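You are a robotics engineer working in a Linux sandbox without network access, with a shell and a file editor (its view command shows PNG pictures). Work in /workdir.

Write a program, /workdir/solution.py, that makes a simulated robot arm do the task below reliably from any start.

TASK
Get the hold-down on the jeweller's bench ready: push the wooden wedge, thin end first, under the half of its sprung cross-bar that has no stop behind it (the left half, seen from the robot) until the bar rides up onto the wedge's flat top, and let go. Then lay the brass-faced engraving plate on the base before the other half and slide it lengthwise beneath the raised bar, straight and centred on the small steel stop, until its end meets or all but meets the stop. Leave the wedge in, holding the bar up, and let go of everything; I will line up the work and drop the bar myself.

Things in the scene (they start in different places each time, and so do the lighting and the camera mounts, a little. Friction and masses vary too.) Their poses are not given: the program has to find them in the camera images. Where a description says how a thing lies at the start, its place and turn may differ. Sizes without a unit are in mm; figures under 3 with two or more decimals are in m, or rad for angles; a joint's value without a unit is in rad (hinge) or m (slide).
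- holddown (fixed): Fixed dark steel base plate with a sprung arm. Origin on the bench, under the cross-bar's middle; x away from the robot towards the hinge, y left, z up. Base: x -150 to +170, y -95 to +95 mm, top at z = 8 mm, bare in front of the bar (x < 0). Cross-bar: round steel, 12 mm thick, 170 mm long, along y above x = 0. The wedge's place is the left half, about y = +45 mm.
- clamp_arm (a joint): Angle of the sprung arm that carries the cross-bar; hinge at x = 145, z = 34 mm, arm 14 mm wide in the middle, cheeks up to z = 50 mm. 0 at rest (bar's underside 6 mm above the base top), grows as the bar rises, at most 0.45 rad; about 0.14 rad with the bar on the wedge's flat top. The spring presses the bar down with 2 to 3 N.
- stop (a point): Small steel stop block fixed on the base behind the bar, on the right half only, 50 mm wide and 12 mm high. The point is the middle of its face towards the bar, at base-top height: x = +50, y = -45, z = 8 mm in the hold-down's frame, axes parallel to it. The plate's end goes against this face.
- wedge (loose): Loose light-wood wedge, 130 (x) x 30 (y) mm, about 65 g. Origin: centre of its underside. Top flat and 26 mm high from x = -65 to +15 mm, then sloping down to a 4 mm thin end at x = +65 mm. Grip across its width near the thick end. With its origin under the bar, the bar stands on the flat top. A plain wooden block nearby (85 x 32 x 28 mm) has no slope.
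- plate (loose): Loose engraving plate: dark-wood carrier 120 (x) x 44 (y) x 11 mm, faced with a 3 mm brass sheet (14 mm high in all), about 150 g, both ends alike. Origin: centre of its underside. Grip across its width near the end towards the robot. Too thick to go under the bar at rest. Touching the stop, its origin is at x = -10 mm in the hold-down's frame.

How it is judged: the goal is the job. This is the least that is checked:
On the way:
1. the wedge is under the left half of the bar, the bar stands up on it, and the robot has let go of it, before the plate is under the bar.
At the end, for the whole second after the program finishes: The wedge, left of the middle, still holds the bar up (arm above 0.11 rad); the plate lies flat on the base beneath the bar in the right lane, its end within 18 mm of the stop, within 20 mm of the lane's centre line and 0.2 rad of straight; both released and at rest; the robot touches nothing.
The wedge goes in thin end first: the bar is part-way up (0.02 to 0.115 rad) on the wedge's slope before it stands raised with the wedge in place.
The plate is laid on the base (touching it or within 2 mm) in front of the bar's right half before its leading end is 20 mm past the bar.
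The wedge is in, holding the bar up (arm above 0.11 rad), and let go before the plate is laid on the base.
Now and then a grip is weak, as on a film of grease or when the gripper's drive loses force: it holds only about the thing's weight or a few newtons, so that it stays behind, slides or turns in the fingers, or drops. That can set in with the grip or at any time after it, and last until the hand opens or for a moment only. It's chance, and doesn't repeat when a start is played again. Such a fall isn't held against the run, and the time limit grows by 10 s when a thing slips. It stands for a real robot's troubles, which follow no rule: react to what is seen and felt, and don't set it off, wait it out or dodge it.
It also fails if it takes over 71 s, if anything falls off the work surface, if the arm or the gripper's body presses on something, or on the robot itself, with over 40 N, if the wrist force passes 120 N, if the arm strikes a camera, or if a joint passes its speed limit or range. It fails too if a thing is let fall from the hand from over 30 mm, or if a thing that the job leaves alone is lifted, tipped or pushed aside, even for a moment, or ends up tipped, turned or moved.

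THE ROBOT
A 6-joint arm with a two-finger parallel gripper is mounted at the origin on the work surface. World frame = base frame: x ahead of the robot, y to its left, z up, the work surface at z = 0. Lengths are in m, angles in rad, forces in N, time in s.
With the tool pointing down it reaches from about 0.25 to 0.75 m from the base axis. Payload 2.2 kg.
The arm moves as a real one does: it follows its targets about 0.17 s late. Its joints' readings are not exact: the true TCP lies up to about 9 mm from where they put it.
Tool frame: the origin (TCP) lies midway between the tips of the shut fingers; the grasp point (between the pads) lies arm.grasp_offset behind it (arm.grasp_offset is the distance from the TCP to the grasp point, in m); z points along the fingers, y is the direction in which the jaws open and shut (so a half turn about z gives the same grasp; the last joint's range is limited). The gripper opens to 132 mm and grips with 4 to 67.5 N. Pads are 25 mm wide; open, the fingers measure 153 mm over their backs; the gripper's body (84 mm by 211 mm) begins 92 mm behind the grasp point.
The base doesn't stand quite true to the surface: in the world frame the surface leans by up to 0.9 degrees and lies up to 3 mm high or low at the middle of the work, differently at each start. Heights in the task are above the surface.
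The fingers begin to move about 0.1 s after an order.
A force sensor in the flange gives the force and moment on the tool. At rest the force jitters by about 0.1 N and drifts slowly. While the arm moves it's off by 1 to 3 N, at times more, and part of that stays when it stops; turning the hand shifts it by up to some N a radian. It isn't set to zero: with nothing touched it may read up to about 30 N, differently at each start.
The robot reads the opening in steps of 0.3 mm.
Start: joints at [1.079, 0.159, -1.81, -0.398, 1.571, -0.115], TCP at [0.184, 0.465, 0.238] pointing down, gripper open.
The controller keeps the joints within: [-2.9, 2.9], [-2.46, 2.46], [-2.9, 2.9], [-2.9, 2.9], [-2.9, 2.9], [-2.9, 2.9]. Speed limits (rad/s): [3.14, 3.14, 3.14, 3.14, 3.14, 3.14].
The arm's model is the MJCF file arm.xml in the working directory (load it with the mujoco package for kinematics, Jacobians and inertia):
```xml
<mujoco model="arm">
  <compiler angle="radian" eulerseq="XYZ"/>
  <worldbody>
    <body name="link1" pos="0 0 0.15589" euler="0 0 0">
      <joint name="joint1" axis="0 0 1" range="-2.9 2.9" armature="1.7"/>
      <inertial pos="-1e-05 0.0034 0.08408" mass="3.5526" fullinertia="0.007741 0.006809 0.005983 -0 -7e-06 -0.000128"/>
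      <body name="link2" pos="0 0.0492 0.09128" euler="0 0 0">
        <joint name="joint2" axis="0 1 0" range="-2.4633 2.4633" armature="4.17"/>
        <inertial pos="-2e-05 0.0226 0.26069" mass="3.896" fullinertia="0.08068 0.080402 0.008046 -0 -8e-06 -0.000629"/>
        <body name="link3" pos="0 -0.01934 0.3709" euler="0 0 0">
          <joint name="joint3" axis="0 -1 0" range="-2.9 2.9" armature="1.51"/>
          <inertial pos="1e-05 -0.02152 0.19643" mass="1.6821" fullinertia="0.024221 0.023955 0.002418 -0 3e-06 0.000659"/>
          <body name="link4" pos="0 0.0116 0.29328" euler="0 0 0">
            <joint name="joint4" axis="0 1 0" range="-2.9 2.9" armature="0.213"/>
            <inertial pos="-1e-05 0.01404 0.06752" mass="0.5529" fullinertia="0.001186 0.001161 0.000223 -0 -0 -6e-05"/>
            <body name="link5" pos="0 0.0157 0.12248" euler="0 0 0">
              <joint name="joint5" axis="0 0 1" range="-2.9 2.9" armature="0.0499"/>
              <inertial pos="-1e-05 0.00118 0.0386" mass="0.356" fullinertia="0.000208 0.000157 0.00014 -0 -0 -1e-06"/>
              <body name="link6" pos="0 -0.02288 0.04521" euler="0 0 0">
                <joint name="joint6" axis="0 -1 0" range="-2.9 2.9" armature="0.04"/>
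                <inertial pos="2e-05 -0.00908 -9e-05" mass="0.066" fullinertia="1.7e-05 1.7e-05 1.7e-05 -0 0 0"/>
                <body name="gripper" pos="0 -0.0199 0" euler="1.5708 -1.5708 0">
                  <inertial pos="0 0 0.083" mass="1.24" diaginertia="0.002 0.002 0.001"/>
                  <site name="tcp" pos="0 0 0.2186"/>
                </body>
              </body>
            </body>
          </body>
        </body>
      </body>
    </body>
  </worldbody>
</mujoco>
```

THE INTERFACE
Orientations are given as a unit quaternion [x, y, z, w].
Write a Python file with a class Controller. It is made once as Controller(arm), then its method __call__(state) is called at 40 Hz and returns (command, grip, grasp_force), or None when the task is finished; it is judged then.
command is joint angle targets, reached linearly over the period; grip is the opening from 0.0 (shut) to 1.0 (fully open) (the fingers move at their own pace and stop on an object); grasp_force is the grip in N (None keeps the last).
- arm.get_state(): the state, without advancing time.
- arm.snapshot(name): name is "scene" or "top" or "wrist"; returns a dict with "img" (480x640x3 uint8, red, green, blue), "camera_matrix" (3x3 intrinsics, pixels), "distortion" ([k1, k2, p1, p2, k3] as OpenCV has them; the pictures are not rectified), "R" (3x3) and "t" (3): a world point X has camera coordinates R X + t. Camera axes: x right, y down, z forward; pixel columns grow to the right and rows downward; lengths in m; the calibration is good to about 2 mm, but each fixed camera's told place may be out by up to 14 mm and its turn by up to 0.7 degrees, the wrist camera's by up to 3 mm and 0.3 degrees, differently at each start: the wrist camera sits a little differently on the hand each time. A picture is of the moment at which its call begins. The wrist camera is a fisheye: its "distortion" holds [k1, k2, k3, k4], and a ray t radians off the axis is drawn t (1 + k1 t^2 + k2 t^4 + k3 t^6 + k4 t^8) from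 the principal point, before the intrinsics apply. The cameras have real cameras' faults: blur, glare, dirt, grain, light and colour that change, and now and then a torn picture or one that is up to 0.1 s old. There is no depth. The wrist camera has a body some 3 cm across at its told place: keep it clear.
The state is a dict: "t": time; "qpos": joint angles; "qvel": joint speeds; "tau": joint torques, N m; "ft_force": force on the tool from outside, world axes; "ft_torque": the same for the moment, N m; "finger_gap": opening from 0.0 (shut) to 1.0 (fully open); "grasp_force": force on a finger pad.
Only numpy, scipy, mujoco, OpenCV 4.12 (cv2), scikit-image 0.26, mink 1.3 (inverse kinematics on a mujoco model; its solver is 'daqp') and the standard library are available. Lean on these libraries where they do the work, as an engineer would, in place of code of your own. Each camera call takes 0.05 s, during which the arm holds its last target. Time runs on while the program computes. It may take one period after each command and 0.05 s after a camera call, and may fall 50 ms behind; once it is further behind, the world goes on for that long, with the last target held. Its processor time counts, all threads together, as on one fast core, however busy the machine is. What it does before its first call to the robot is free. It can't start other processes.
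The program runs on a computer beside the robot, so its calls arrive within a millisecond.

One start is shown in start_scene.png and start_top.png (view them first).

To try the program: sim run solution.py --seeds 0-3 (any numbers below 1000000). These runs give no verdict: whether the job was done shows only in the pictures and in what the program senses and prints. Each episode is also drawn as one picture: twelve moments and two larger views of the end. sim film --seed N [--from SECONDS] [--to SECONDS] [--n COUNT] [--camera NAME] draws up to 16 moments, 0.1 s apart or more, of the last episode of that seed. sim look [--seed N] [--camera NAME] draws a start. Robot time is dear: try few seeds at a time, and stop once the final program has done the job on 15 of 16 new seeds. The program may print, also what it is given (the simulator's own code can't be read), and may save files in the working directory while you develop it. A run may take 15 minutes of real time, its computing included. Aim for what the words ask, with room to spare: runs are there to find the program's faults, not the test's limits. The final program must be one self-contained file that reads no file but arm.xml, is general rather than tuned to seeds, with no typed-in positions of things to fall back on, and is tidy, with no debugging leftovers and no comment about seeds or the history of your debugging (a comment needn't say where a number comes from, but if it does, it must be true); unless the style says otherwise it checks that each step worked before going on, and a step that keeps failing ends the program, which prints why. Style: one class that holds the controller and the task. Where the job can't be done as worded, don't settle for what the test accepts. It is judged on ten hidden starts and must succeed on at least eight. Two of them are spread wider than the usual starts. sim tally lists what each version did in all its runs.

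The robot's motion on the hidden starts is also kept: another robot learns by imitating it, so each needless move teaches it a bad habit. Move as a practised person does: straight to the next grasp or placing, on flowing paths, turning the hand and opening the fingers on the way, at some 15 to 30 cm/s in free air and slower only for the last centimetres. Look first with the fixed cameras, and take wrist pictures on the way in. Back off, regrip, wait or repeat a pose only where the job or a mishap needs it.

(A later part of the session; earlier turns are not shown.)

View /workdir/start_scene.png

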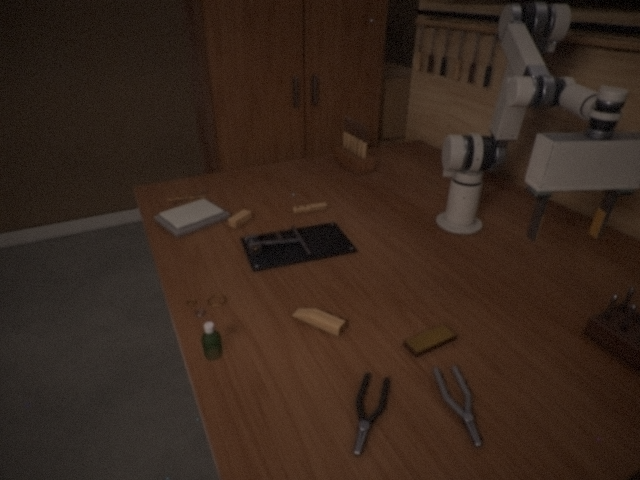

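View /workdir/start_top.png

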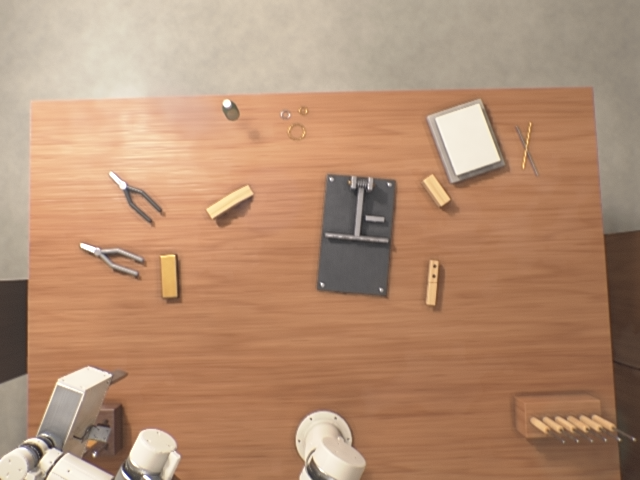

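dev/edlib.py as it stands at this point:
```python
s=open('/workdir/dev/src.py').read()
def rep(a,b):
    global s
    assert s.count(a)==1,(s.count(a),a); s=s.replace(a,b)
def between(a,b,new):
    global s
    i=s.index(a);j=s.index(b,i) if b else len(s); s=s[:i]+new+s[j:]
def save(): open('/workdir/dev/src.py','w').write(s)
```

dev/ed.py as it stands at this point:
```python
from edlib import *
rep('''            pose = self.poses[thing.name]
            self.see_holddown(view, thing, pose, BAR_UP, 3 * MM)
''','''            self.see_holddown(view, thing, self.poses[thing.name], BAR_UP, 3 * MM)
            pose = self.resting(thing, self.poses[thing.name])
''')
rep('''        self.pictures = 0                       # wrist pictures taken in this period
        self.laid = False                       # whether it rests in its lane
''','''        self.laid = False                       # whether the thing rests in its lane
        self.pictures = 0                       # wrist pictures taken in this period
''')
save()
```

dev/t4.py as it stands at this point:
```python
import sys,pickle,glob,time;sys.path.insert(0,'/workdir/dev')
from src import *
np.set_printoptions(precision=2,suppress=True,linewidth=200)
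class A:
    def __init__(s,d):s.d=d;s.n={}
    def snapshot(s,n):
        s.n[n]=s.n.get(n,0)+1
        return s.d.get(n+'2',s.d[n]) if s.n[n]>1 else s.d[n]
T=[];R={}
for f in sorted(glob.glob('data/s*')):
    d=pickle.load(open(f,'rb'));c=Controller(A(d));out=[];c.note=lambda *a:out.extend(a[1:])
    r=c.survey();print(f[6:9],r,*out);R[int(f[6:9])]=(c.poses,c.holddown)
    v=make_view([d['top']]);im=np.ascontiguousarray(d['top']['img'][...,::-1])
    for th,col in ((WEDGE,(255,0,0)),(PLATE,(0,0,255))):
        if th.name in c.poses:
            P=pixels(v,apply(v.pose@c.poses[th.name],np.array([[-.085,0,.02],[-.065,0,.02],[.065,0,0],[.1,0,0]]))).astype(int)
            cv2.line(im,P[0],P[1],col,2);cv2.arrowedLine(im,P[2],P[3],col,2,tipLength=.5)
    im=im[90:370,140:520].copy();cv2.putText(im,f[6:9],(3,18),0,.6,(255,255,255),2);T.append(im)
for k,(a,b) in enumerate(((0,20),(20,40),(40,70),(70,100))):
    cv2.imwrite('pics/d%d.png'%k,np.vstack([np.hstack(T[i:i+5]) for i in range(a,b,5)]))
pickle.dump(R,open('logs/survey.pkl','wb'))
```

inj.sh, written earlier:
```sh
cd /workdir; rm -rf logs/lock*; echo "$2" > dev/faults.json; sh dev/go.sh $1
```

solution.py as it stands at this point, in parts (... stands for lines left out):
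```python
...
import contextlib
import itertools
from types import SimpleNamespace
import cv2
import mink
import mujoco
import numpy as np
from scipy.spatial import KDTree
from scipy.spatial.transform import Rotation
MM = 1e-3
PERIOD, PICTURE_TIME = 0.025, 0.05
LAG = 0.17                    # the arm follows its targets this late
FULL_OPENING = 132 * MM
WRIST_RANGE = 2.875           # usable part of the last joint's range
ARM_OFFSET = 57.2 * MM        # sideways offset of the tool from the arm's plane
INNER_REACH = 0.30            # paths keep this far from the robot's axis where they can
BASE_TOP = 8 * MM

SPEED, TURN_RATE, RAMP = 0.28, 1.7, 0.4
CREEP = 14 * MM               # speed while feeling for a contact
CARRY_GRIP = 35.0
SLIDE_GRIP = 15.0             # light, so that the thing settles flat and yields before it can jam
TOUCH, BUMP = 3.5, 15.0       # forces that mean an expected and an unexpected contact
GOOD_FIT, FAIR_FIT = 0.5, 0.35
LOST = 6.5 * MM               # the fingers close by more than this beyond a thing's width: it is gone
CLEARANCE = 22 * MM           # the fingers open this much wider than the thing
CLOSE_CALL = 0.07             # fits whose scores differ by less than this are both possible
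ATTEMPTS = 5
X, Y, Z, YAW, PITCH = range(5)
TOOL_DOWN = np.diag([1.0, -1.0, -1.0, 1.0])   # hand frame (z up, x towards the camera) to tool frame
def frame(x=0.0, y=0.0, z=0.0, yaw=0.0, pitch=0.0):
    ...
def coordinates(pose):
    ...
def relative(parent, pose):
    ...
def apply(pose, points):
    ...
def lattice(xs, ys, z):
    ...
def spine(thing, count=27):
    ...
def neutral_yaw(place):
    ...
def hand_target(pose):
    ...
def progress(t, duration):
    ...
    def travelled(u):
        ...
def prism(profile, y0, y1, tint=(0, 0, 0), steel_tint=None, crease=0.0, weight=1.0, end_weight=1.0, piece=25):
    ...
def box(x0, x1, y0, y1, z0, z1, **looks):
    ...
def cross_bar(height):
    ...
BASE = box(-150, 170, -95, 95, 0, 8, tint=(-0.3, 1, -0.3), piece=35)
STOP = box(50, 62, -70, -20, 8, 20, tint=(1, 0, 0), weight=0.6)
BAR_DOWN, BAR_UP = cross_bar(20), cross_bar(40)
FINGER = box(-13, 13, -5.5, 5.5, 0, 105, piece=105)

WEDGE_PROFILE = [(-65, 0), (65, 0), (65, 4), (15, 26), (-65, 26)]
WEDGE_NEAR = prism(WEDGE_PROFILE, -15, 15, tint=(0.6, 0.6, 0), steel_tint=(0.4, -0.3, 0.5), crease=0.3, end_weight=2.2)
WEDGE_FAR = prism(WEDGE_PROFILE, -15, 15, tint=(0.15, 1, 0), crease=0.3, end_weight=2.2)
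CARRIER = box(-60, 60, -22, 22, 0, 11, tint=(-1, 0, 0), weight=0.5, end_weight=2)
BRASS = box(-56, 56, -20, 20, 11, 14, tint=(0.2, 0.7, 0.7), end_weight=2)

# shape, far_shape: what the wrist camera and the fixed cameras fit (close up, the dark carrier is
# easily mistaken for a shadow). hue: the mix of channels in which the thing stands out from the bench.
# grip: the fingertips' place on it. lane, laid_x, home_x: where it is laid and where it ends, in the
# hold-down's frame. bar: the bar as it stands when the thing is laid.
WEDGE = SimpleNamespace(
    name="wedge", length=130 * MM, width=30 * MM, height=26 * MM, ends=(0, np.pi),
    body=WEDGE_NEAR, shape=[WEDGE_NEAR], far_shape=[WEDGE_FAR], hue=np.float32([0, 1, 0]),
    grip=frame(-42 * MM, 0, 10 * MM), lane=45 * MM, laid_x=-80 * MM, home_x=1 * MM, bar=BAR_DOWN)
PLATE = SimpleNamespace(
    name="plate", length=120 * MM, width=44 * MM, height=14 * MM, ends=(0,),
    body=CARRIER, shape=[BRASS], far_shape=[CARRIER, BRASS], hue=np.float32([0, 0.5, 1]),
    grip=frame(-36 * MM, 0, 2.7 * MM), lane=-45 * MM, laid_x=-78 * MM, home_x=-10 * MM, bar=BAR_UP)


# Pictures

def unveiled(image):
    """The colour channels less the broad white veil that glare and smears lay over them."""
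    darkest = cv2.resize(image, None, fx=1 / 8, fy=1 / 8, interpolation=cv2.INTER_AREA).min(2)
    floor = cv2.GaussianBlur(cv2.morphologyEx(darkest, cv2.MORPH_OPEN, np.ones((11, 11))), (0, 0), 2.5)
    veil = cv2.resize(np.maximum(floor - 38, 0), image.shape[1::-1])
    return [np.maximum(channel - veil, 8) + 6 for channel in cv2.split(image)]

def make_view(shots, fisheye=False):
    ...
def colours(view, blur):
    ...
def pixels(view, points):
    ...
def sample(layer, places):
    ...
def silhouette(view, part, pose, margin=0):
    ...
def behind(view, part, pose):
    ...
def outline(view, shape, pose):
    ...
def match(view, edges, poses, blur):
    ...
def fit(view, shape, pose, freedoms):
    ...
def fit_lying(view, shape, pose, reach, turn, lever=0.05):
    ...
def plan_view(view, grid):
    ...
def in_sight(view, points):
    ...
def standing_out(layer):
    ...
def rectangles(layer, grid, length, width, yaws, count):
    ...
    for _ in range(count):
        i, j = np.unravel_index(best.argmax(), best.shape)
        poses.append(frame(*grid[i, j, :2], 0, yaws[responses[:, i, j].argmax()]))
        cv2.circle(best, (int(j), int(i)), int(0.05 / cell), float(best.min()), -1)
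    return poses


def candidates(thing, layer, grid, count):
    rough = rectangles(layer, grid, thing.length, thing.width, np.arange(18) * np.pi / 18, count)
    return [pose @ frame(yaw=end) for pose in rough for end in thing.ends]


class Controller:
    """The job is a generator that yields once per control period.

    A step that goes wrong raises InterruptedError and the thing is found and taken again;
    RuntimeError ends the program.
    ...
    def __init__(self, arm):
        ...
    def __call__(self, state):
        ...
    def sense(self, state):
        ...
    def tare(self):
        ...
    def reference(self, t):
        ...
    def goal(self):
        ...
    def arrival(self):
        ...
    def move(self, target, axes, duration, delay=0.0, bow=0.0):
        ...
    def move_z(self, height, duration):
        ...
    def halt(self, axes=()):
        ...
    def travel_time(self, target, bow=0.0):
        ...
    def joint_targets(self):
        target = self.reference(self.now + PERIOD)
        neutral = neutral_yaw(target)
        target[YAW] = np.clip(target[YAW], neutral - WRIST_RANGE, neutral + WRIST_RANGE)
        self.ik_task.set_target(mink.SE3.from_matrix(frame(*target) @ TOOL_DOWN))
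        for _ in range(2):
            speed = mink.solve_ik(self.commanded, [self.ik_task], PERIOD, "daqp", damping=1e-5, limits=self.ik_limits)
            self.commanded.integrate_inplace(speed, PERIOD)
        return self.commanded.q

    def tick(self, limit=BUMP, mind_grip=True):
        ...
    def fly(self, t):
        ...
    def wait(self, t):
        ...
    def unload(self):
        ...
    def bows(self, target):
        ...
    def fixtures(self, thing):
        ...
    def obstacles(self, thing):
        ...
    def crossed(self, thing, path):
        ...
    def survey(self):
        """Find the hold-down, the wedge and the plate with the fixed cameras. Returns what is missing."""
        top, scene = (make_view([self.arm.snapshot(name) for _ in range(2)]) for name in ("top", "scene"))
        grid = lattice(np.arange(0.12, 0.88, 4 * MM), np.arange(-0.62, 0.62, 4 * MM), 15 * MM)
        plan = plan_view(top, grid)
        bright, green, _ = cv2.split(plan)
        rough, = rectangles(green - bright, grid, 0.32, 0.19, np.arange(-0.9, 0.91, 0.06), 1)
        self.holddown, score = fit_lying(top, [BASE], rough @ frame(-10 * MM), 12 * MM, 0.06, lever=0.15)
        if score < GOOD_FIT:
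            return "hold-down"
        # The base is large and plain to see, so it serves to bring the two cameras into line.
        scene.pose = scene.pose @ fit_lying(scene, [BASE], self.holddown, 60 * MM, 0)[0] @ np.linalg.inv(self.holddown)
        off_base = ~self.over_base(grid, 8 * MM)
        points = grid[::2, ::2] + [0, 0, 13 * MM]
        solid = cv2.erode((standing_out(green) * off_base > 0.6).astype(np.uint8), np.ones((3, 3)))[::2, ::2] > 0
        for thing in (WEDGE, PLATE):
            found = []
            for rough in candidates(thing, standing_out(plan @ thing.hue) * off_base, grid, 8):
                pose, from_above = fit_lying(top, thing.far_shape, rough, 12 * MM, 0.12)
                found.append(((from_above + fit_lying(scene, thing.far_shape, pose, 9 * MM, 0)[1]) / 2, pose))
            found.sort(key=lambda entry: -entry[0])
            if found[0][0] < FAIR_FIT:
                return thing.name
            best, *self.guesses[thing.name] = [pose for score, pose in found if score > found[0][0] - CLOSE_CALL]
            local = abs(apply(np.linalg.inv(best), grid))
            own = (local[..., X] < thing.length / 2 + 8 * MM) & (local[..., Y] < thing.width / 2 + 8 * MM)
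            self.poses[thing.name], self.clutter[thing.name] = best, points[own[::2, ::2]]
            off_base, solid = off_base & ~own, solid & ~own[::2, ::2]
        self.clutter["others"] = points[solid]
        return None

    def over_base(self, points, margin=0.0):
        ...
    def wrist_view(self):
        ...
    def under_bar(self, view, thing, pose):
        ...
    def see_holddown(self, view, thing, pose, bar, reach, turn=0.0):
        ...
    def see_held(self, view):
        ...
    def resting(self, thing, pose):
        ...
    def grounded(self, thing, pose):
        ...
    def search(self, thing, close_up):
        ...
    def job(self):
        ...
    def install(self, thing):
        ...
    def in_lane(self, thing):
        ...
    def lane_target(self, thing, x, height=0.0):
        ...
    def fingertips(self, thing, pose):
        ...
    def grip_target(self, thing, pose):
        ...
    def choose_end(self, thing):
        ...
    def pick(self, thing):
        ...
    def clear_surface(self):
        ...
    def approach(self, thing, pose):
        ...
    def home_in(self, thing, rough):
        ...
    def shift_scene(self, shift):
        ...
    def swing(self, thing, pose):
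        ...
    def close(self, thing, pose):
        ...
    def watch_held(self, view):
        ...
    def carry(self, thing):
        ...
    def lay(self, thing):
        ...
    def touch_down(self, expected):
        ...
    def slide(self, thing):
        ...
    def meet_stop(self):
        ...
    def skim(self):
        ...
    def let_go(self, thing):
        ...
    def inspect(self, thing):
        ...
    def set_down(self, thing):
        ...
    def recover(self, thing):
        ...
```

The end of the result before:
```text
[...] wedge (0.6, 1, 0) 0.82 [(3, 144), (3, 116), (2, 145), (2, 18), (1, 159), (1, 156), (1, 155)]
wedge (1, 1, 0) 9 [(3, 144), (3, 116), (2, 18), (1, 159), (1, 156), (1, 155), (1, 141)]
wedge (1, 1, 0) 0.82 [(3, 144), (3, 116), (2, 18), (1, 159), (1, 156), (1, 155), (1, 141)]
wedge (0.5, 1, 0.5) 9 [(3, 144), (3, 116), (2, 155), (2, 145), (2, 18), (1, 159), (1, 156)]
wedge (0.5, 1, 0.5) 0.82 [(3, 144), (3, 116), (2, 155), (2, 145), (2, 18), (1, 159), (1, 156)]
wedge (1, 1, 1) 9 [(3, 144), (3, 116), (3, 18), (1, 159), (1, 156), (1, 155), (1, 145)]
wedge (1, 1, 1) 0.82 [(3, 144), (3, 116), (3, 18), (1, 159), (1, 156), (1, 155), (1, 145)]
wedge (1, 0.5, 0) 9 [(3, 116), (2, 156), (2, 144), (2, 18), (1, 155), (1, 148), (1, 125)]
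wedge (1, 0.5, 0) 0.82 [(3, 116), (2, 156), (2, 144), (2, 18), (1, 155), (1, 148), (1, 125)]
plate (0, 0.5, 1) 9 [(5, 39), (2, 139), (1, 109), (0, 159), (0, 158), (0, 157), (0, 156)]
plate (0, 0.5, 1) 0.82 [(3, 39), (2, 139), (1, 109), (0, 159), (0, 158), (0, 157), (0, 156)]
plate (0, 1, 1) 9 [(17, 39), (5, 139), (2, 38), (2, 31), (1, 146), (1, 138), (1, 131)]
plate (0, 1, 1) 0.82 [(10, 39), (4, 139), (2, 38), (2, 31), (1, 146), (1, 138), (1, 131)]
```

```bash
cd /workdir && cat > dev/t13.py <<'EOF'
import sys,pickle,glob,time;sys.path.insert(0,'/workdir/dev')
from src import *
np.set_printoptions(precision=2,suppress=True,linewidth=200)
R=pickle.load(open('logs/truth.pkl','rb'))
grid = lattice(np.arange(0.12, 0.88, 4 * MM), np.arange(-0.62, 0.62, 4 * MM), 15 * MM)
out={}
shapes={t:[prism(WEDGE_PROFILE,-15,15,tint=t,crease=.3,end_weight=e)] for t,e in (((.15,1,0),2.2),((.4,.9,0),2.2),((.6,.8,0),2.2),((.41,.9,0),3.))}
print('grip radius',np.sort([np.hypot(*(v[0]@WEDGE.grip)[:2,3]) for v in R.values()])[-4:])
for s,(W,P,H) in R.items():
    d=pickle.load(open('data/s%03d.pkl'%s,'rb'))
    top,scene=(make_view([d[n],d.get(n+'2',d[n])]) for n in('top','scene'))
    scene.pose = scene.pose @ fit_lying(scene, [BASE], H, 60 * MM, 0)[0] @ np.linalg.inv(H)
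    c=Controller(None);c.holddown=H;off=~c.over_base(grid,8*MM)
    C=[p for p in candidates(WEDGE,standing_out(plan_view(top,grid)@np.float32((.7,1,0)))*off,grid,8) if np.hypot(*p[:2,3])<.79]
    for t,sh in shapes.items():
        F=[fit_lying(top,sh,r,12*MM,.12) for r in C]
        for reach in(9,16):
            sc=np.array([(a+fit_lying(scene,sh,p,reach*MM,0)[1])/2 for p,a in F])
            e=np.array([abs(relative(W,p)) for p,_ in F]);near=(e[:,0]<.025)&(e[:,1]<.015);right=near&(e[:,3]<.3);flip=near&(e[:,3]>2.8)
            b=sc[right].max(initial=0);out.setdefault((t,reach),[]).append((b-sc[~near].max(),b-sc[flip].max(initial=0),s))
for k,v in out.items():
    print(k,'place',[(round(float(a),2),s) for a,_,s in sorted(v)[:5]],'med %.2f'%np.median([x[0] for x in v]),'| dir',[(round(float(b),2),s) for _,b,s in sorted(v,key=lambda x:x[1])[:4]],'med %.2f'%np.median([x[1] for x in v]))
EOF
python dev/t13.py
```

```text
grip radius [0.71 0.71 0.72 0.76]
((0.15, 1, 0), 9) place [(0.05, 116), (0.09, 151), (0.1, 125), (0.11, 122), (0.13, 152)] med 0.26 | dir [(-0.14, 125), (0.06, 151), (0.06, 34), (0.08, 156)] med 0.14
((0.15, 1, 0), 16) place [(0.05, 116), (0.09, 151), (0.1, 125), (0.1, 122), (0.11, 102)] med 0.24 | dir [(-0.14, 125), (0.05, 151), (0.06, 34), (0.08, 156)] med 0.14
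((0.4, 0.9, 0), 9) place [(0.05, 116), (0.09, 125), (0.1, 151), (0.1, 122), (0.13, 102)] med 0.26 | dir [(-0.16, 125), (0.06, 34), (0.06, 151), (0.07, 29)] med 0.15
((0.4, 0.9, 0), 16) place [(0.05, 116), (0.09, 125), (0.1, 151), (0.1, 122), (0.12, 102)] med 0.25 | dir [(-0.16, 125), (0.05, 151), (0.06, 34), (0.06, 29)] med 0.15
((0.6, 0.8, 0), 9) place [(0.05, 116), (0.1, 125), (0.1, 122), (0.1, 151), (0.13, 29)] med 0.27 | dir [(-0.16, 125), (0.03, 29), (0.06, 34), (0.06, 151)] med 0.15
((0.6, 0.8, 0), 16) place [(0.05, 116), (0.1, 122), (0.1, 125), (0.1, 151), (0.12, 102)] med 0.25 | dir [(-0.16, 125), (0.02, 29), (0.05, 151), (0.05, 34)] med 0.15
((0.41, 0.9, 0), 9) place [(0.06, 116), (0.06, 125), (0.09, 151), (0.09, 122), (0.14, 117)] med 0.27 | dir [(-0.18, 125), (0.05, 151), (0.07, 34), (0.07, 148)] med 0.15
((0.41, 0.9, 0), 16) place [(0.06, 116), (0.06, 125), (0.09, 151), (0.09, 122), (0.13, 102)] med 0.26 | dir [(-0.18, 125), (0.03, 151), (0.07, 34), (0.07, 148)] med 0.15
```

```bash
cd /workdir && cat > dev/ed.py <<'EOF'
from edlib import *
rep('''BASE_TOP = 8 * MM
''','''OUTER_REACH = 0.79            # further out the elbow is all but straight
BASE_TOP = 8 * MM
''')
between('# shape, far_shape:','\n\n# Pictures','''# shape: what is fitted to the wrist camera's pictures (close up, the dark carrier is easily mistaken
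# for a shadow). hue: the mix of channels in which the thing stands out from the bench. far_shape,
# far_hue: the same for the fixed cameras. grip: the fingertips' place on it. lane, laid_x, home_x: where
# it is laid and where it ends, in the hold-down's frame. bar: the bar as it stands when the thing is laid.
WEDGE = SimpleNamespace(
    name="wedge", length=130 * MM, width=30 * MM, height=26 * MM, ends=(0, np.pi), body=WEDGE_NEAR,
    shape=[WEDGE_NEAR], hue=np.float32([0, 1, 0]), far_shape=[WEDGE_FAR], far_hue=np.float32([0.7, 1, 0]),
    grip=frame(-42 * MM, 0, 10 * MM), lane=45 * MM, laid_x=-80 * MM, home_x=1 * MM, bar=BAR_DOWN)
PLATE = SimpleNamespace(
    name="plate", length=120 * MM, width=44 * MM, height=14 * MM, ends=(0,), body=CARRIER,
    shape=[BRASS], hue=np.float32([0, 0.5, 1]), far_shape=[CARRIER, BRASS], far_hue=np.float32([0, 0.5, 1]),
    grip=frame(-36 * MM, 0, 2.7 * MM), lane=-45 * MM, laid_x=-78 * MM, home_x=-10 * MM, bar=BAR_UP)
''')
rep('''def candidates(thing, layer, grid, count):
    rough = rectangles(layer, grid, thing.length, thing.width, np.arange(18) * np.pi / 18, count)
    return [pose @ frame(yaw=end) for pose in rough for end in thing.ends]
''','''def candidates(thing, layer, grid, count):
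    """Rough poses within the arm's reach at which the thing might lie."""
    rough = rectangles(layer, grid, thing.length, thing.width, np.arange(18) * np.pi / 18, count)
    return [pose @ frame(yaw=end) for pose in rough for end in thing.ends if np.hypot(*pose[:2, 3]) < OUTER_REACH]
''')
rep('standing_out(plan @ thing.hue) * off_base, grid, 8)','standing_out(plan @ thing.far_hue) * off_base, grid, 10)')
rep('''            if found[0][0] < FAIR_FIT:''','''            if not found or found[0][0] < FAIR_FIT:''')
rep('''        target = self.reference(self.now + PERIOD)
''','''        target = self.reference(self.now + PERIOD)
        target[:2] *= min(1, OUTER_REACH / np.hypot(*target[:2]))
''')
save()
EOF
python dev/ed.py && sed -n '/^# shape/,/^def unveiled/p' dev/src.py && python dev/t4.py > logs/t4.txt; python - <<'EOF'
import sys,pickle;sys.path.insert(0,'/workdir/dev')
from src import *
R=pickle.load(open('/workdir/logs/survey.pkl','rb'));T=pickle.load(open('/workdir/logs/truth.pkl','rb'))
for s in R:
    a=relative(T[s][0],R[s][0]['wedge']);b=relative(T[s][1],R[s][0]['plate'])
    if max(abs(a[:2]).max(),abs(b[:2]).max())>.008 or abs(a[3])>.15 or abs(np.sin(b[3]))>.15: print(s,a.round(3),b.round(3))
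print(len(R))
EOF
sh dev/inj.sh 115,116,125,144 '[]'
```

```text
# shape: what is fitted to the wrist camera's pictures (close up, the dark carrier is easily mistaken
# for a shadow). hue: the mix of channels in which the thing stands out from the bench. far_shape,
# far_hue: the same for the fixed cameras. grip: the fingertips' place on it. lane, laid_x, home_x: where
# it is laid and where it ends, in the hold-down's frame. bar: the bar as it stands when the thing is laid.
WEDGE = SimpleNamespace(
    name="wedge", length=130 * MM, width=30 * MM, height=26 * MM, ends=(0, np.pi), body=WEDGE_NEAR,
    shape=[WEDGE_NEAR], hue=np.float32([0, 1, 0]), far_shape=[WEDGE_FAR], far_hue=np.float32([0.7, 1, 0]),
    grip=frame(-42 * MM, 0, 10 * MM), lane=45 * MM, laid_x=-80 * MM, home_x=1 * MM, bar=BAR_DOWN)
PLATE = SimpleNamespace(
    name="plate", length=120 * MM, width=44 * MM, height=14 * MM, ends=(0,), body=CARRIER,
    shape=[BRASS], hue=np.float32([0, 0.5, 1]), far_shape=[CARRIER, BRASS], far_hue=np.float32([0, 0.5, 1]),
    grip=frame(-36 * MM, 0, 2.7 * MM), lane=-45 * MM, laid_x=-78 * MM, home_x=-10 * MM, bar=BAR_UP)


# Pictures

def unveiled(image):
125 [-0.012  0.     0.    -3.127 -0.   ] [ 0.  0.  0. -0. -0.]
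100
seed 115: ran (18.51 s, 0.28 s of it while the program computed) ["{'wrist_N': 15.74, 'joint_speed': 0.5}"]
   min fixW 1.196 fixP 1.289 base 0.951 held 0.969 rival+ 0.02 gap [29.655, 43.477] laid [0.789, 3.473] nfix 8
   INJ None
   9.11 done 1.137 [ 0.0016  0.0445  0.0121 -0.0008 -0.    ] 0.483 0.092
   16.23 stop [-0.0114 -0.045   0.0121 -0.0003  0.0009] [-4.2359 -0.3423 -0.0582]
   16.61 done 1.205 [-0.0093 -0.0447  0.0087  0.0009 -0.    ] 0.564 0.424
seed 116: ran (22.97 s, 0.27 s of it while the program computed) ["{'wrist_N': 14.96, 'joint_speed': 0.34}"]
   min fixW 1.151 fixP 1.222 base 0.934 held 0.647 rival+ 0.52 gap [29.655, 43.477, 43.477] laid [3.916, 3.315] nfix 12
   INJ None
   9.02 done 0.895 [ 0.0014  0.0454  0.0155  0.012  -0.    ] 0.488 0.08
   plate, 12.8 s: it slipped in the fingers
   20.69 stop [-0.0109 -0.0448  0.0093 -0.0001  0.0025] [-5.0306 -1.1693 -0.0587]
   21.07 done 1.252 [-0.0092 -0.0442  0.0072 -0.0018 -0.    ] 0.761 0.332
seed 125: ran (17.94 s, 0.24 s of it while the program computed) ["{'wrist_N': 23.68, 'joint_speed': 0.45}"]
   min fixW 1.127 fixP 1.325 base 0.968 held 0.956 rival+ 0.03 gap [29.655, 43.477] laid [3.929, 1.058] nfix 9
   INJ None
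   8.59 done 1.115 [ 0.0028  0.045   0.0124  0.0056 -0.    ] 0.69 0.091
   15.67 stop [-0.0104 -0.0451  0.0078  0.0004  0.0028] [-9.3133 -0.1536  7.0905]
   16.02 done 1.192 [-0.0095 -0.045   0.0074  0.0021 -0.    ] 0.787 0.161
seed 144: ran (18.47 s, 0.37 s of it while the program computed) ["{'wrist_N': 12.45, 'joint_speed': 0.46}"]
   min fixW 0.994 fixP 1.111 base 0.887 held 0.866 rival+ 0.03 gap [29.655, 43.729] laid [2.581, 1.808] nfix 9
   INJ None
   9.24 done 1.024 [ 0.0005  0.0446  0.0141  0.0112 -0.    ] 0.432 0.054
   16.19 stop [-0.012  -0.0453  0.0104 -0.0001  0.0005] [-5.472  -0.701   0.7547]
   16.54 done 1.112 [-0.0093 -0.0448  0.008   0.0047 -0.    ] 0.515 0.378
```

```bash
cd /workdir && python dev/mk.py && python -m py_compile solution.py && awk 'length>120{print FILENAME": "FNR}' solution.py; grep -c -i "note\|seed" solution.py; md5sum solution.py; for s in 200-203 204-207; do sim run solution.py --seeds $s | tee -a logs/final.txt | grep -v "printed:"; done
```

```text
0
e357e594f4a97feefd67c60d9269bc31  solution.py
seed 200: ran (20.62 s, 0.25 s of it while the program computed)
  peaks (forces smoothed over 0.04 s; joint_speed as a share of its limit): {'wrist_N': 22.06, 'joint_speed': 0.56}
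    wedge in place: off by 3.5 mm along its lane, 0.3 mm across and -0.002 rad
    plate in place: off by -0.7 mm along its lane, 0.8 mm across and 0.003 rad
seed 201: ran (20.27 s, 0.24 s of it while the program computed)
  peaks (forces smoothed over 0.04 s; joint_speed as a share of its limit): {'wrist_N': 16.3, 'joint_speed': 0.29}
    wedge in place: off by 2.7 mm along its lane, -0.0 mm across and -0.004 rad
    plate in place: off by 0.6 mm along its lane, 0.1 mm across and 0.012 rad
seed 202: ran (25.87 s, 0.27 s of it while the program computed)
  peaks (forces smoothed over 0.04 s; joint_speed as a share of its limit): {'wrist_N': 19.55, 'joint_speed': 0.26}
    wedge, 5.5 s: the grip has gone slack
    wedge in place: off by -0.1 mm along its lane, -0.4 mm across and -0.004 rad
    plate, 16.0 s: it fell from the fingers
    plate in place: off by 0.5 mm along its lane, 0.1 mm across and 0.002 rad
seed 203: ran (18.51 s, 0.31 s of it while the program computed)
  peaks (forces smoothed over 0.04 s; joint_speed as a share of its limit): {'wrist_N': 15.74, 'joint_speed': 0.24}
    wedge in place: off by 2.2 mm along its lane, -0.7 mm across and 0.011 rad
    plate in place: off by 0.6 mm along its lane, -0.1 mm across and 0.005 rad
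seed 200 drawn, picture: /workdir/pics/film_176_200.png
seed 201 drawn, picture: /workdir/pics/film_176_201.png
seed 202 drawn, picture: /workdir/pics/film_176_202.png
seed 203 drawn, picture: /workdir/pics/film_176_203.png
4 run
seed 204: ran (19.56 s, 0.23 s of it while the program computed)
  peaks (forces smoothed over 0.04 s; joint_speed as a share of its limit): {'wrist_N': 13.48, 'joint_speed': 0.42}
    wedge in place: off by 2.1 mm along its lane, 0.7 mm across and 0.010 rad
    plate in place: off by 0.6 mm along its lane, 0.1 mm across and 0.005 rad
seed 205: ran (19.37 s, 0.32 s of it while the program computed)
  peaks (forces smoothed over 0.04 s; joint_speed as a share of its limit): {'wrist_N': 14.74, 'joint_speed': 0.26}
    wedge in place: off by 2.0 mm along its lane, -0.0 mm across and -0.003 rad
    plate in place: off by 0.6 mm along its lane, 0.5 mm across and -0.001 rad
seed 206: ran (20.74 s, 0.19 s of it while the program computed)
  peaks (forces smoothed over 0.04 s; joint_speed as a share of its limit): {'wrist_N': 13.87, 'joint_speed': 0.42}
    wedge in place: off by 2.9 mm along its lane, 1.0 mm across and 0.004 rad
    plate in place: off by 0.5 mm along its lane, 0.5 mm across and 0.001 rad
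seed 207: ran (19.42 s, 0.38 s of it while the program computed)
  peaks (forces smoothed over 0.04 s; joint_speed as a share of its limit): {'wrist_N': 20.41, 'joint_speed': 0.5}
    wedge in place: off by 2.2 mm along its lane, -0.4 mm across and 0.007 rad
    plate in place: off by 0.7 mm along its lane, 0.3 mm across and 0.003 rad
seed 204 drawn, picture: /workdir/pics/film_180_204.png
seed 205 drawn, picture: /workdir/pics/film_180_205.png
seed 206 drawn, picture: /workdir/pics/film_180_206.png
seed 207 drawn, picture: /workdir/pics/film_180_207.png
4 run
```

```bash
cd /workdir && for s in 208-211 212-215; do sim run solution.py --seeds $s | tee -a logs/final.txt | grep -v "printed:\|drawn"; done
python - <<'EOF'
import cv2,glob,numpy as np
T=[]
for s in range(200,216):
    im=cv2.imread(glob.glob(f'/workdir/pics/film_*_{s}.png')[0]);h=im.shape[0]
    a=im[675:1000,100:420];b=im[675:1125,600:1200];b=cv2.resize(b,(433,325))
    t=np.hstack([a,b]);cv2.putText(t,str(s),(5,40),0,.8,(255,255,255),2);T.append(t)
cv2.imwrite('/workdir/pics/ends0.png',np.vstack([np.hstack(T[i:i+2]) for i in range(0,8,2)]))
cv2.imwrite('/workdir/pics/ends1.png',np.vstack([np.hstack(T[i:i+2]) for i in range(8,16,2)]))
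EOF
```

View /workdir/pics/ends0.png

View /workdir/pics/ends1.png

```text
seed 208: ran (21.85 s, 0.33 s of it while the program computed)
  peaks (forces smoothed over 0.04 s; joint_speed as a share of its limit): {'wrist_N': 16.37, 'joint_speed': 0.52}
    wedge in place: off by 1.1 mm along its lane, -0.6 mm across and 0.001 rad
    plate in place: off by 0.2 mm along its lane, 0.1 mm across and 0.000 rad
seed 209: ran (19.81 s, 0.26 s of it while the program computed)
  peaks (forces smoothed over 0.04 s; joint_speed as a share of its limit): {'wrist_N': 17.98, 'joint_speed': 0.56}
    wedge in place: off by 2.1 mm along its lane, 0.1 mm across and 0.000 rad
    plate in place: off by 0.9 mm along its lane, -0.2 mm across and 0.002 rad
seed 210: ran (21.57 s, 0.25 s of it while the program computed)
  peaks (forces smoothed over 0.04 s; joint_speed as a share of its limit): {'wrist_N': 16.05, 'joint_speed': 0.58}
    wedge in place: off by 2.9 mm along its lane, -0.3 mm across and -0.001 rad
    plate in place: off by -0.0 mm along its lane, 0.3 mm across and -0.003 rad
seed 211: ran (22.58 s, 0.36 s of it while the program computed)
  peaks (forces smoothed over 0.04 s; joint_speed as a share of its limit): {'wrist_N': 14.81, 'joint_speed': 0.59}
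    wedge, 9.3 s: nothing was felt beneath it
    wedge in place: off by 0.5 mm along its lane, 0.2 mm across and -0.006 rad
    plate in place: off by 0.9 mm along its lane, 0.1 mm across and 0.005 rad
4 run
seed 212: ran (21.47 s, 0.27 s of it while the program computed)
  peaks (forces smoothed over 0.04 s; joint_speed as a share of its limit): {'wrist_N': 17.68, 'joint_speed': 0.31}
    wedge in place: off by 0.9 mm along its lane, -0.2 mm across and 0.007 rad
    plate in place: off by 0.9 mm along its lane, 0.1 mm across and 0.003 rad
seed 213: ran (20.67 s, 0.4 s of it while the program computed)
  peaks (forces smoothed over 0.04 s; joint_speed as a share of its limit): {'wrist_N': 23.6, 'joint_speed': 0.52}
    wedge in place: off by 2.7 mm along its lane, 0.1 mm across and 0.000 rad
    plate in place: off by 0.7 mm along its lane, 0.2 mm across and -0.002 rad
seed 214: ran (22.32 s, 0.37 s of it while the program computed)
  peaks (forces smoothed over 0.04 s; joint_speed as a share of its limit): {'wrist_N': 18.0, 'joint_speed': 0.53}
    wedge in place: off by 4.7 mm along its lane, -1.6 mm across and -0.025 rad
    plate in place: off by 0.6 mm along its lane, -0.0 mm across and -0.004 rad
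seed 215: ran (19.59 s, 0.27 s of it while the program computed)
  peaks (forces smoothed over 0.04 s; joint_speed as a share of its limit): {'wrist_N': 16.21, 'joint_speed': 0.6}
    wedge in place: off by 0.6 mm along its lane, 0.7 mm across and -0.008 rad
    plate in place: off by 0.3 mm along its lane, 0.3 mm across and -0.006 rad
4 run
```

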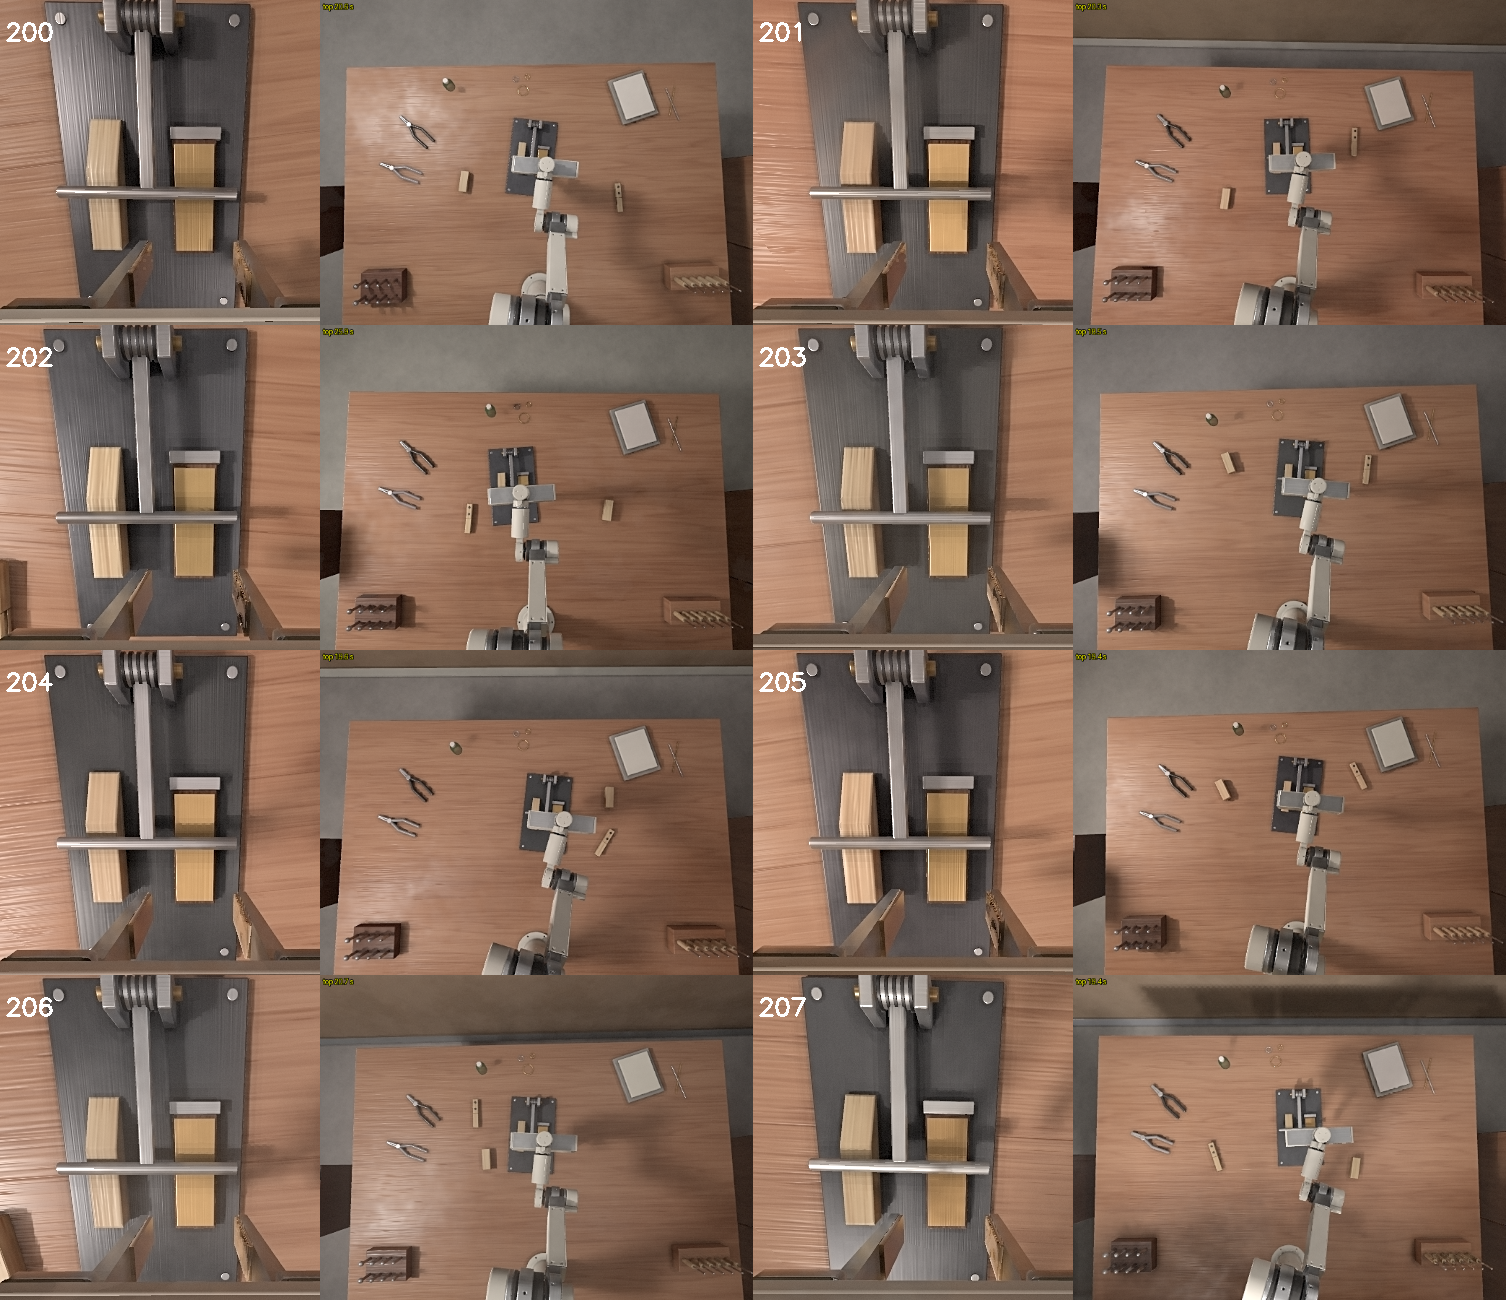

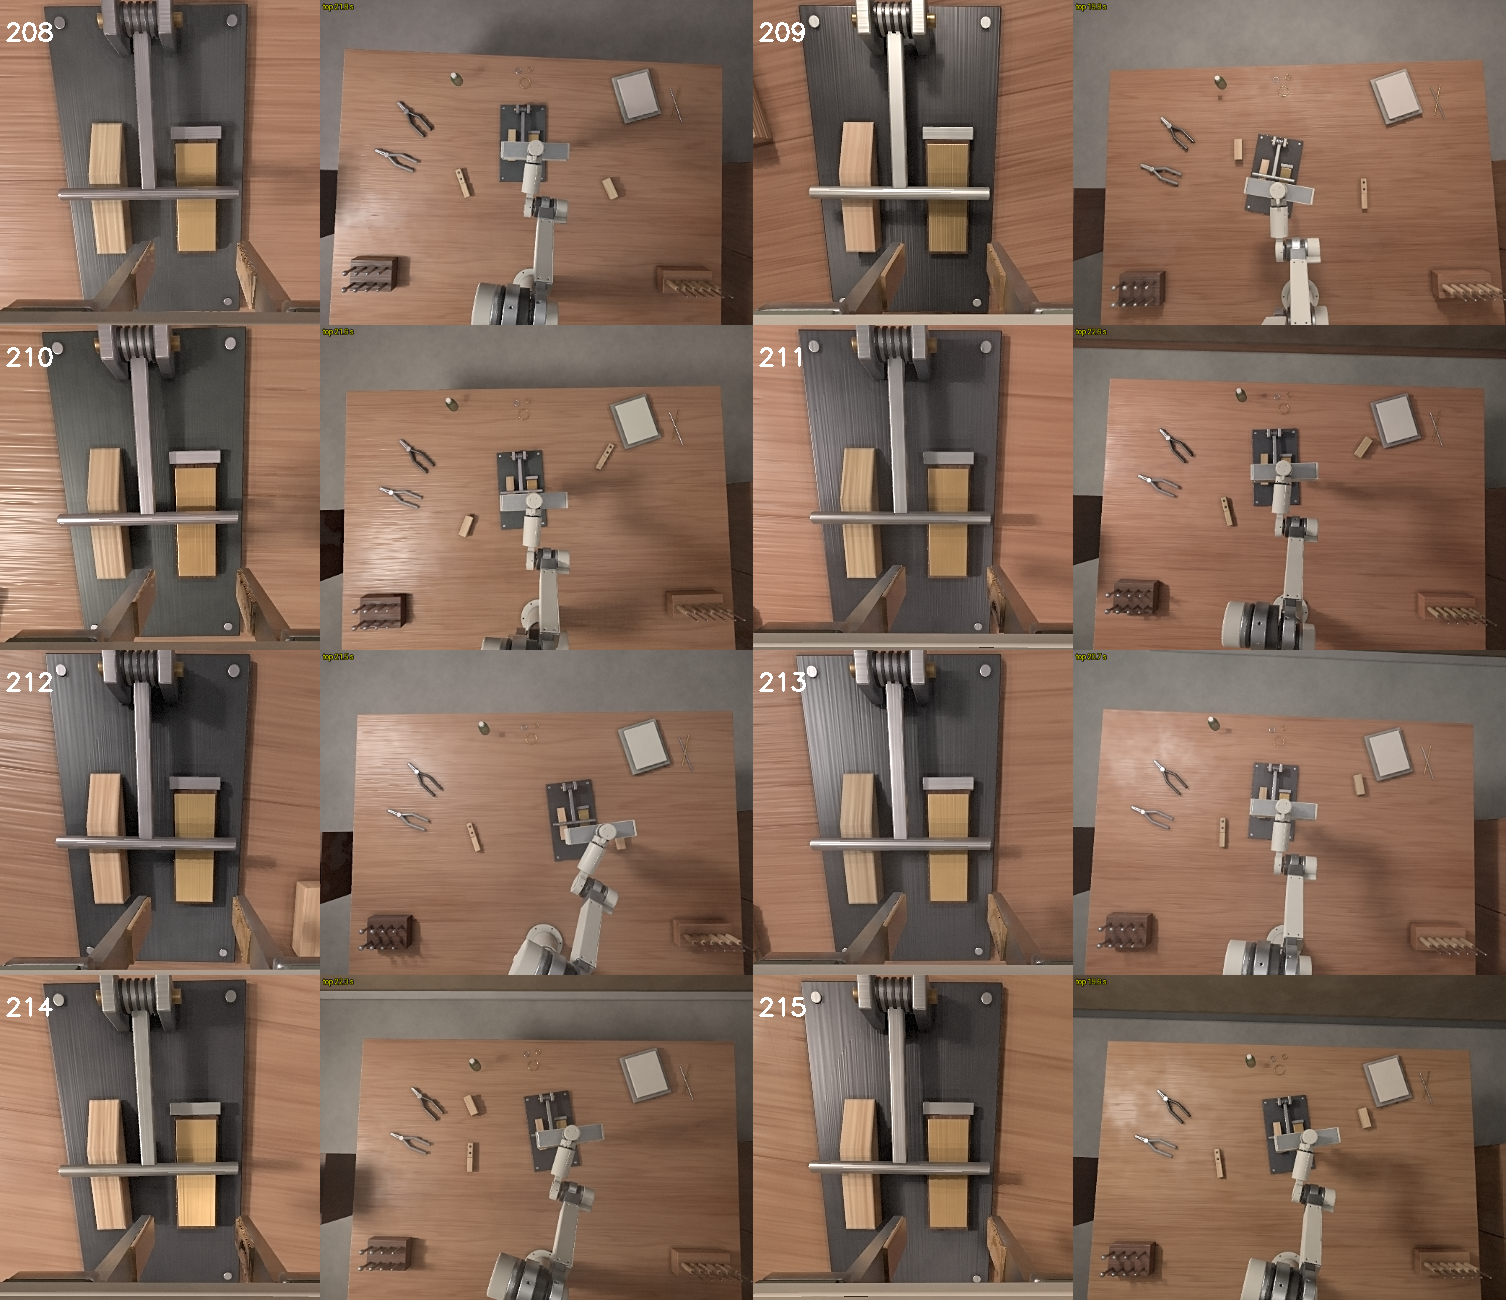

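```bash
cd /workdir && sim tally | tail -12; md5sum solution.py; f=$(sim film --seed 202 --from 15.3 --to 20.5 --n 12 --camera wrist | awk '{print $2}'); cp $f pics/d0.png
```

View /workdir/pics/d0.png

```text
version 6, dev/run.py: 6 runs, on seeds 7-11,36; peak wrist force 18 N, highest fall 2 mm, largest shift of a thing to be left alone 0 mm
version 7, dev/run.py: 8 runs, on seeds 12-19; peak wrist force 120 N, highest fall 41 mm, largest shift of a thing to be left alone 0 mm
version 8, dev/run.py: 6 runs, on seeds 14-15,17,20-22; peak wrist force 27 N, highest fall 33 mm, largest shift of a thing to be left alone 0 mm
version 9, dev/run.py: 8 runs, on seeds 23-30; peak wrist force 76 N, highest fall 34 mm, largest shift of a thing to be left alone 144 mm
version 10, dev/run.py: 1 runs, on seeds 28; peak wrist force 2 N, highest fall 0 mm, largest shift of a thing to be left alone 0 mm
version 11, dev/run.py: 8 runs, on seeds 25-26,28,31-35; peak wrist force 21 N, highest fall 1 mm, largest shift of a thing to be left alone 0 mm
version 12, dev/run.py: 3 runs, on seeds 37-39; peak wrist force 27 N, highest fall 0 mm, largest shift of a thing to be left alone 0 mm
version 13, dev/run.py: 3 runs, on seeds 37-39; peak wrist force 24 N, highest fall 0 mm, largest shift of a thing to be left alone 0 mm
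version 14, solution.py: 16 runs, on seeds 100-115; peak wrist force 29 N, highest fall 0 mm, largest shift of a thing to be left alone 0 mm
version 15, dev/run.py: 2 runs, on seeds 100,115; peak wrist force 29 N, highest fall 0 mm, largest shift of a thing to be left alone 0 mm
version 16, dev/run.py: 4 runs, on seeds 115-116,125,144; peak wrist force 24 N, highest fall 8 mm, largest shift of a thing to be left alone 0 mm
version 17, solution.py as it stands: 16 runs, on seeds 200-215; peak wrist force 24 N, highest fall 1 mm, largest shift of a thing to be left alone 0 mm
e357e594f4a97feefd67c60d9269bc31  solution.py
```

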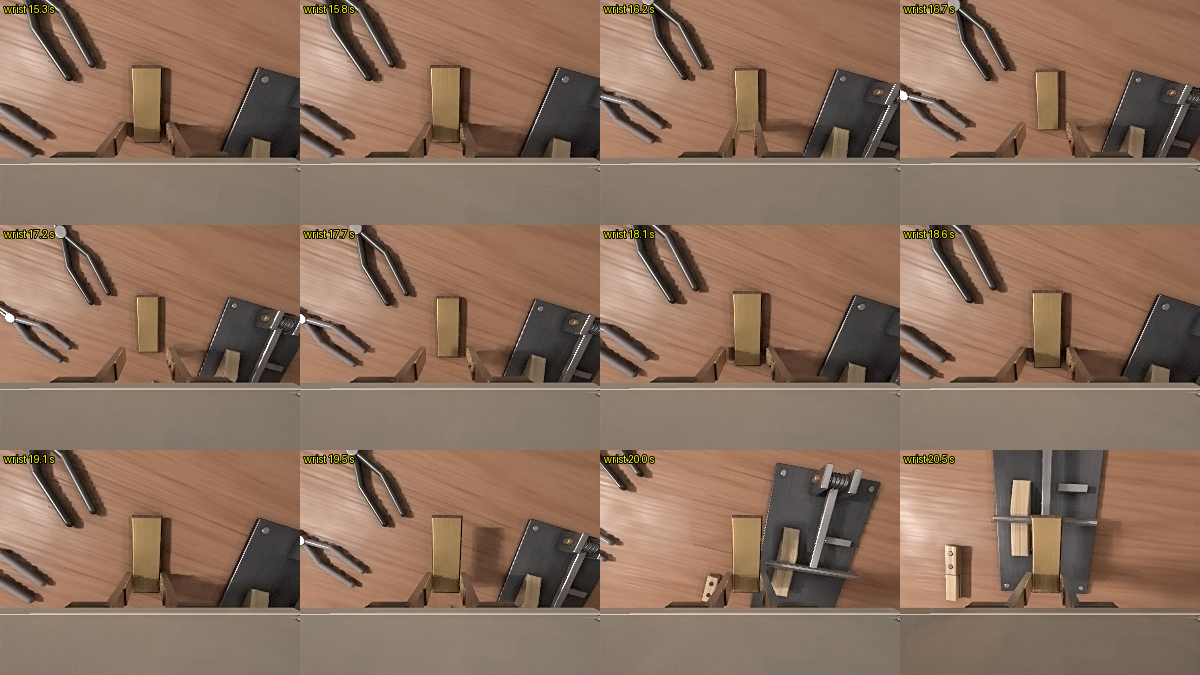

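```bash
cd /workdir && sim tally | head -8
```

```text
versions 1-5: 107 runs
version 6, dev/run.py: 6 runs, on seeds 7-11,36; peak wrist force 18 N, highest fall 2 mm, largest shift of a thing to be left alone 0 mm
version 7, dev/run.py: 8 runs, on seeds 12-19; peak wrist force 120 N, highest fall 41 mm, largest shift of a thing to be left alone 0 mm
version 8, dev/run.py: 6 runs, on seeds 14-15,17,20-22; peak wrist force 27 N, highest fall 33 mm, largest shift of a thing to be left alone 0 mm
version 9, dev/run.py: 8 runs, on seeds 23-30; peak wrist force 76 N, highest fall 34 mm, largest shift of a thing to be left alone 144 mm
version 10, dev/run.py: 1 runs, on seeds 28; peak wrist force 2 N, highest fall 0 mm, largest shift of a thing to be left alone 0 mm
version 11, dev/run.py: 8 runs, on seeds 25-26,28,31-35; peak wrist force 21 N, highest fall 1 mm, largest shift of a thing to be left alone 0 mm
version 12, dev/run.py: 3 runs, on seeds 37-39; peak wrist force 27 N, highest fall 0 mm, largest shift of a thing to be left alone 0 mm
```

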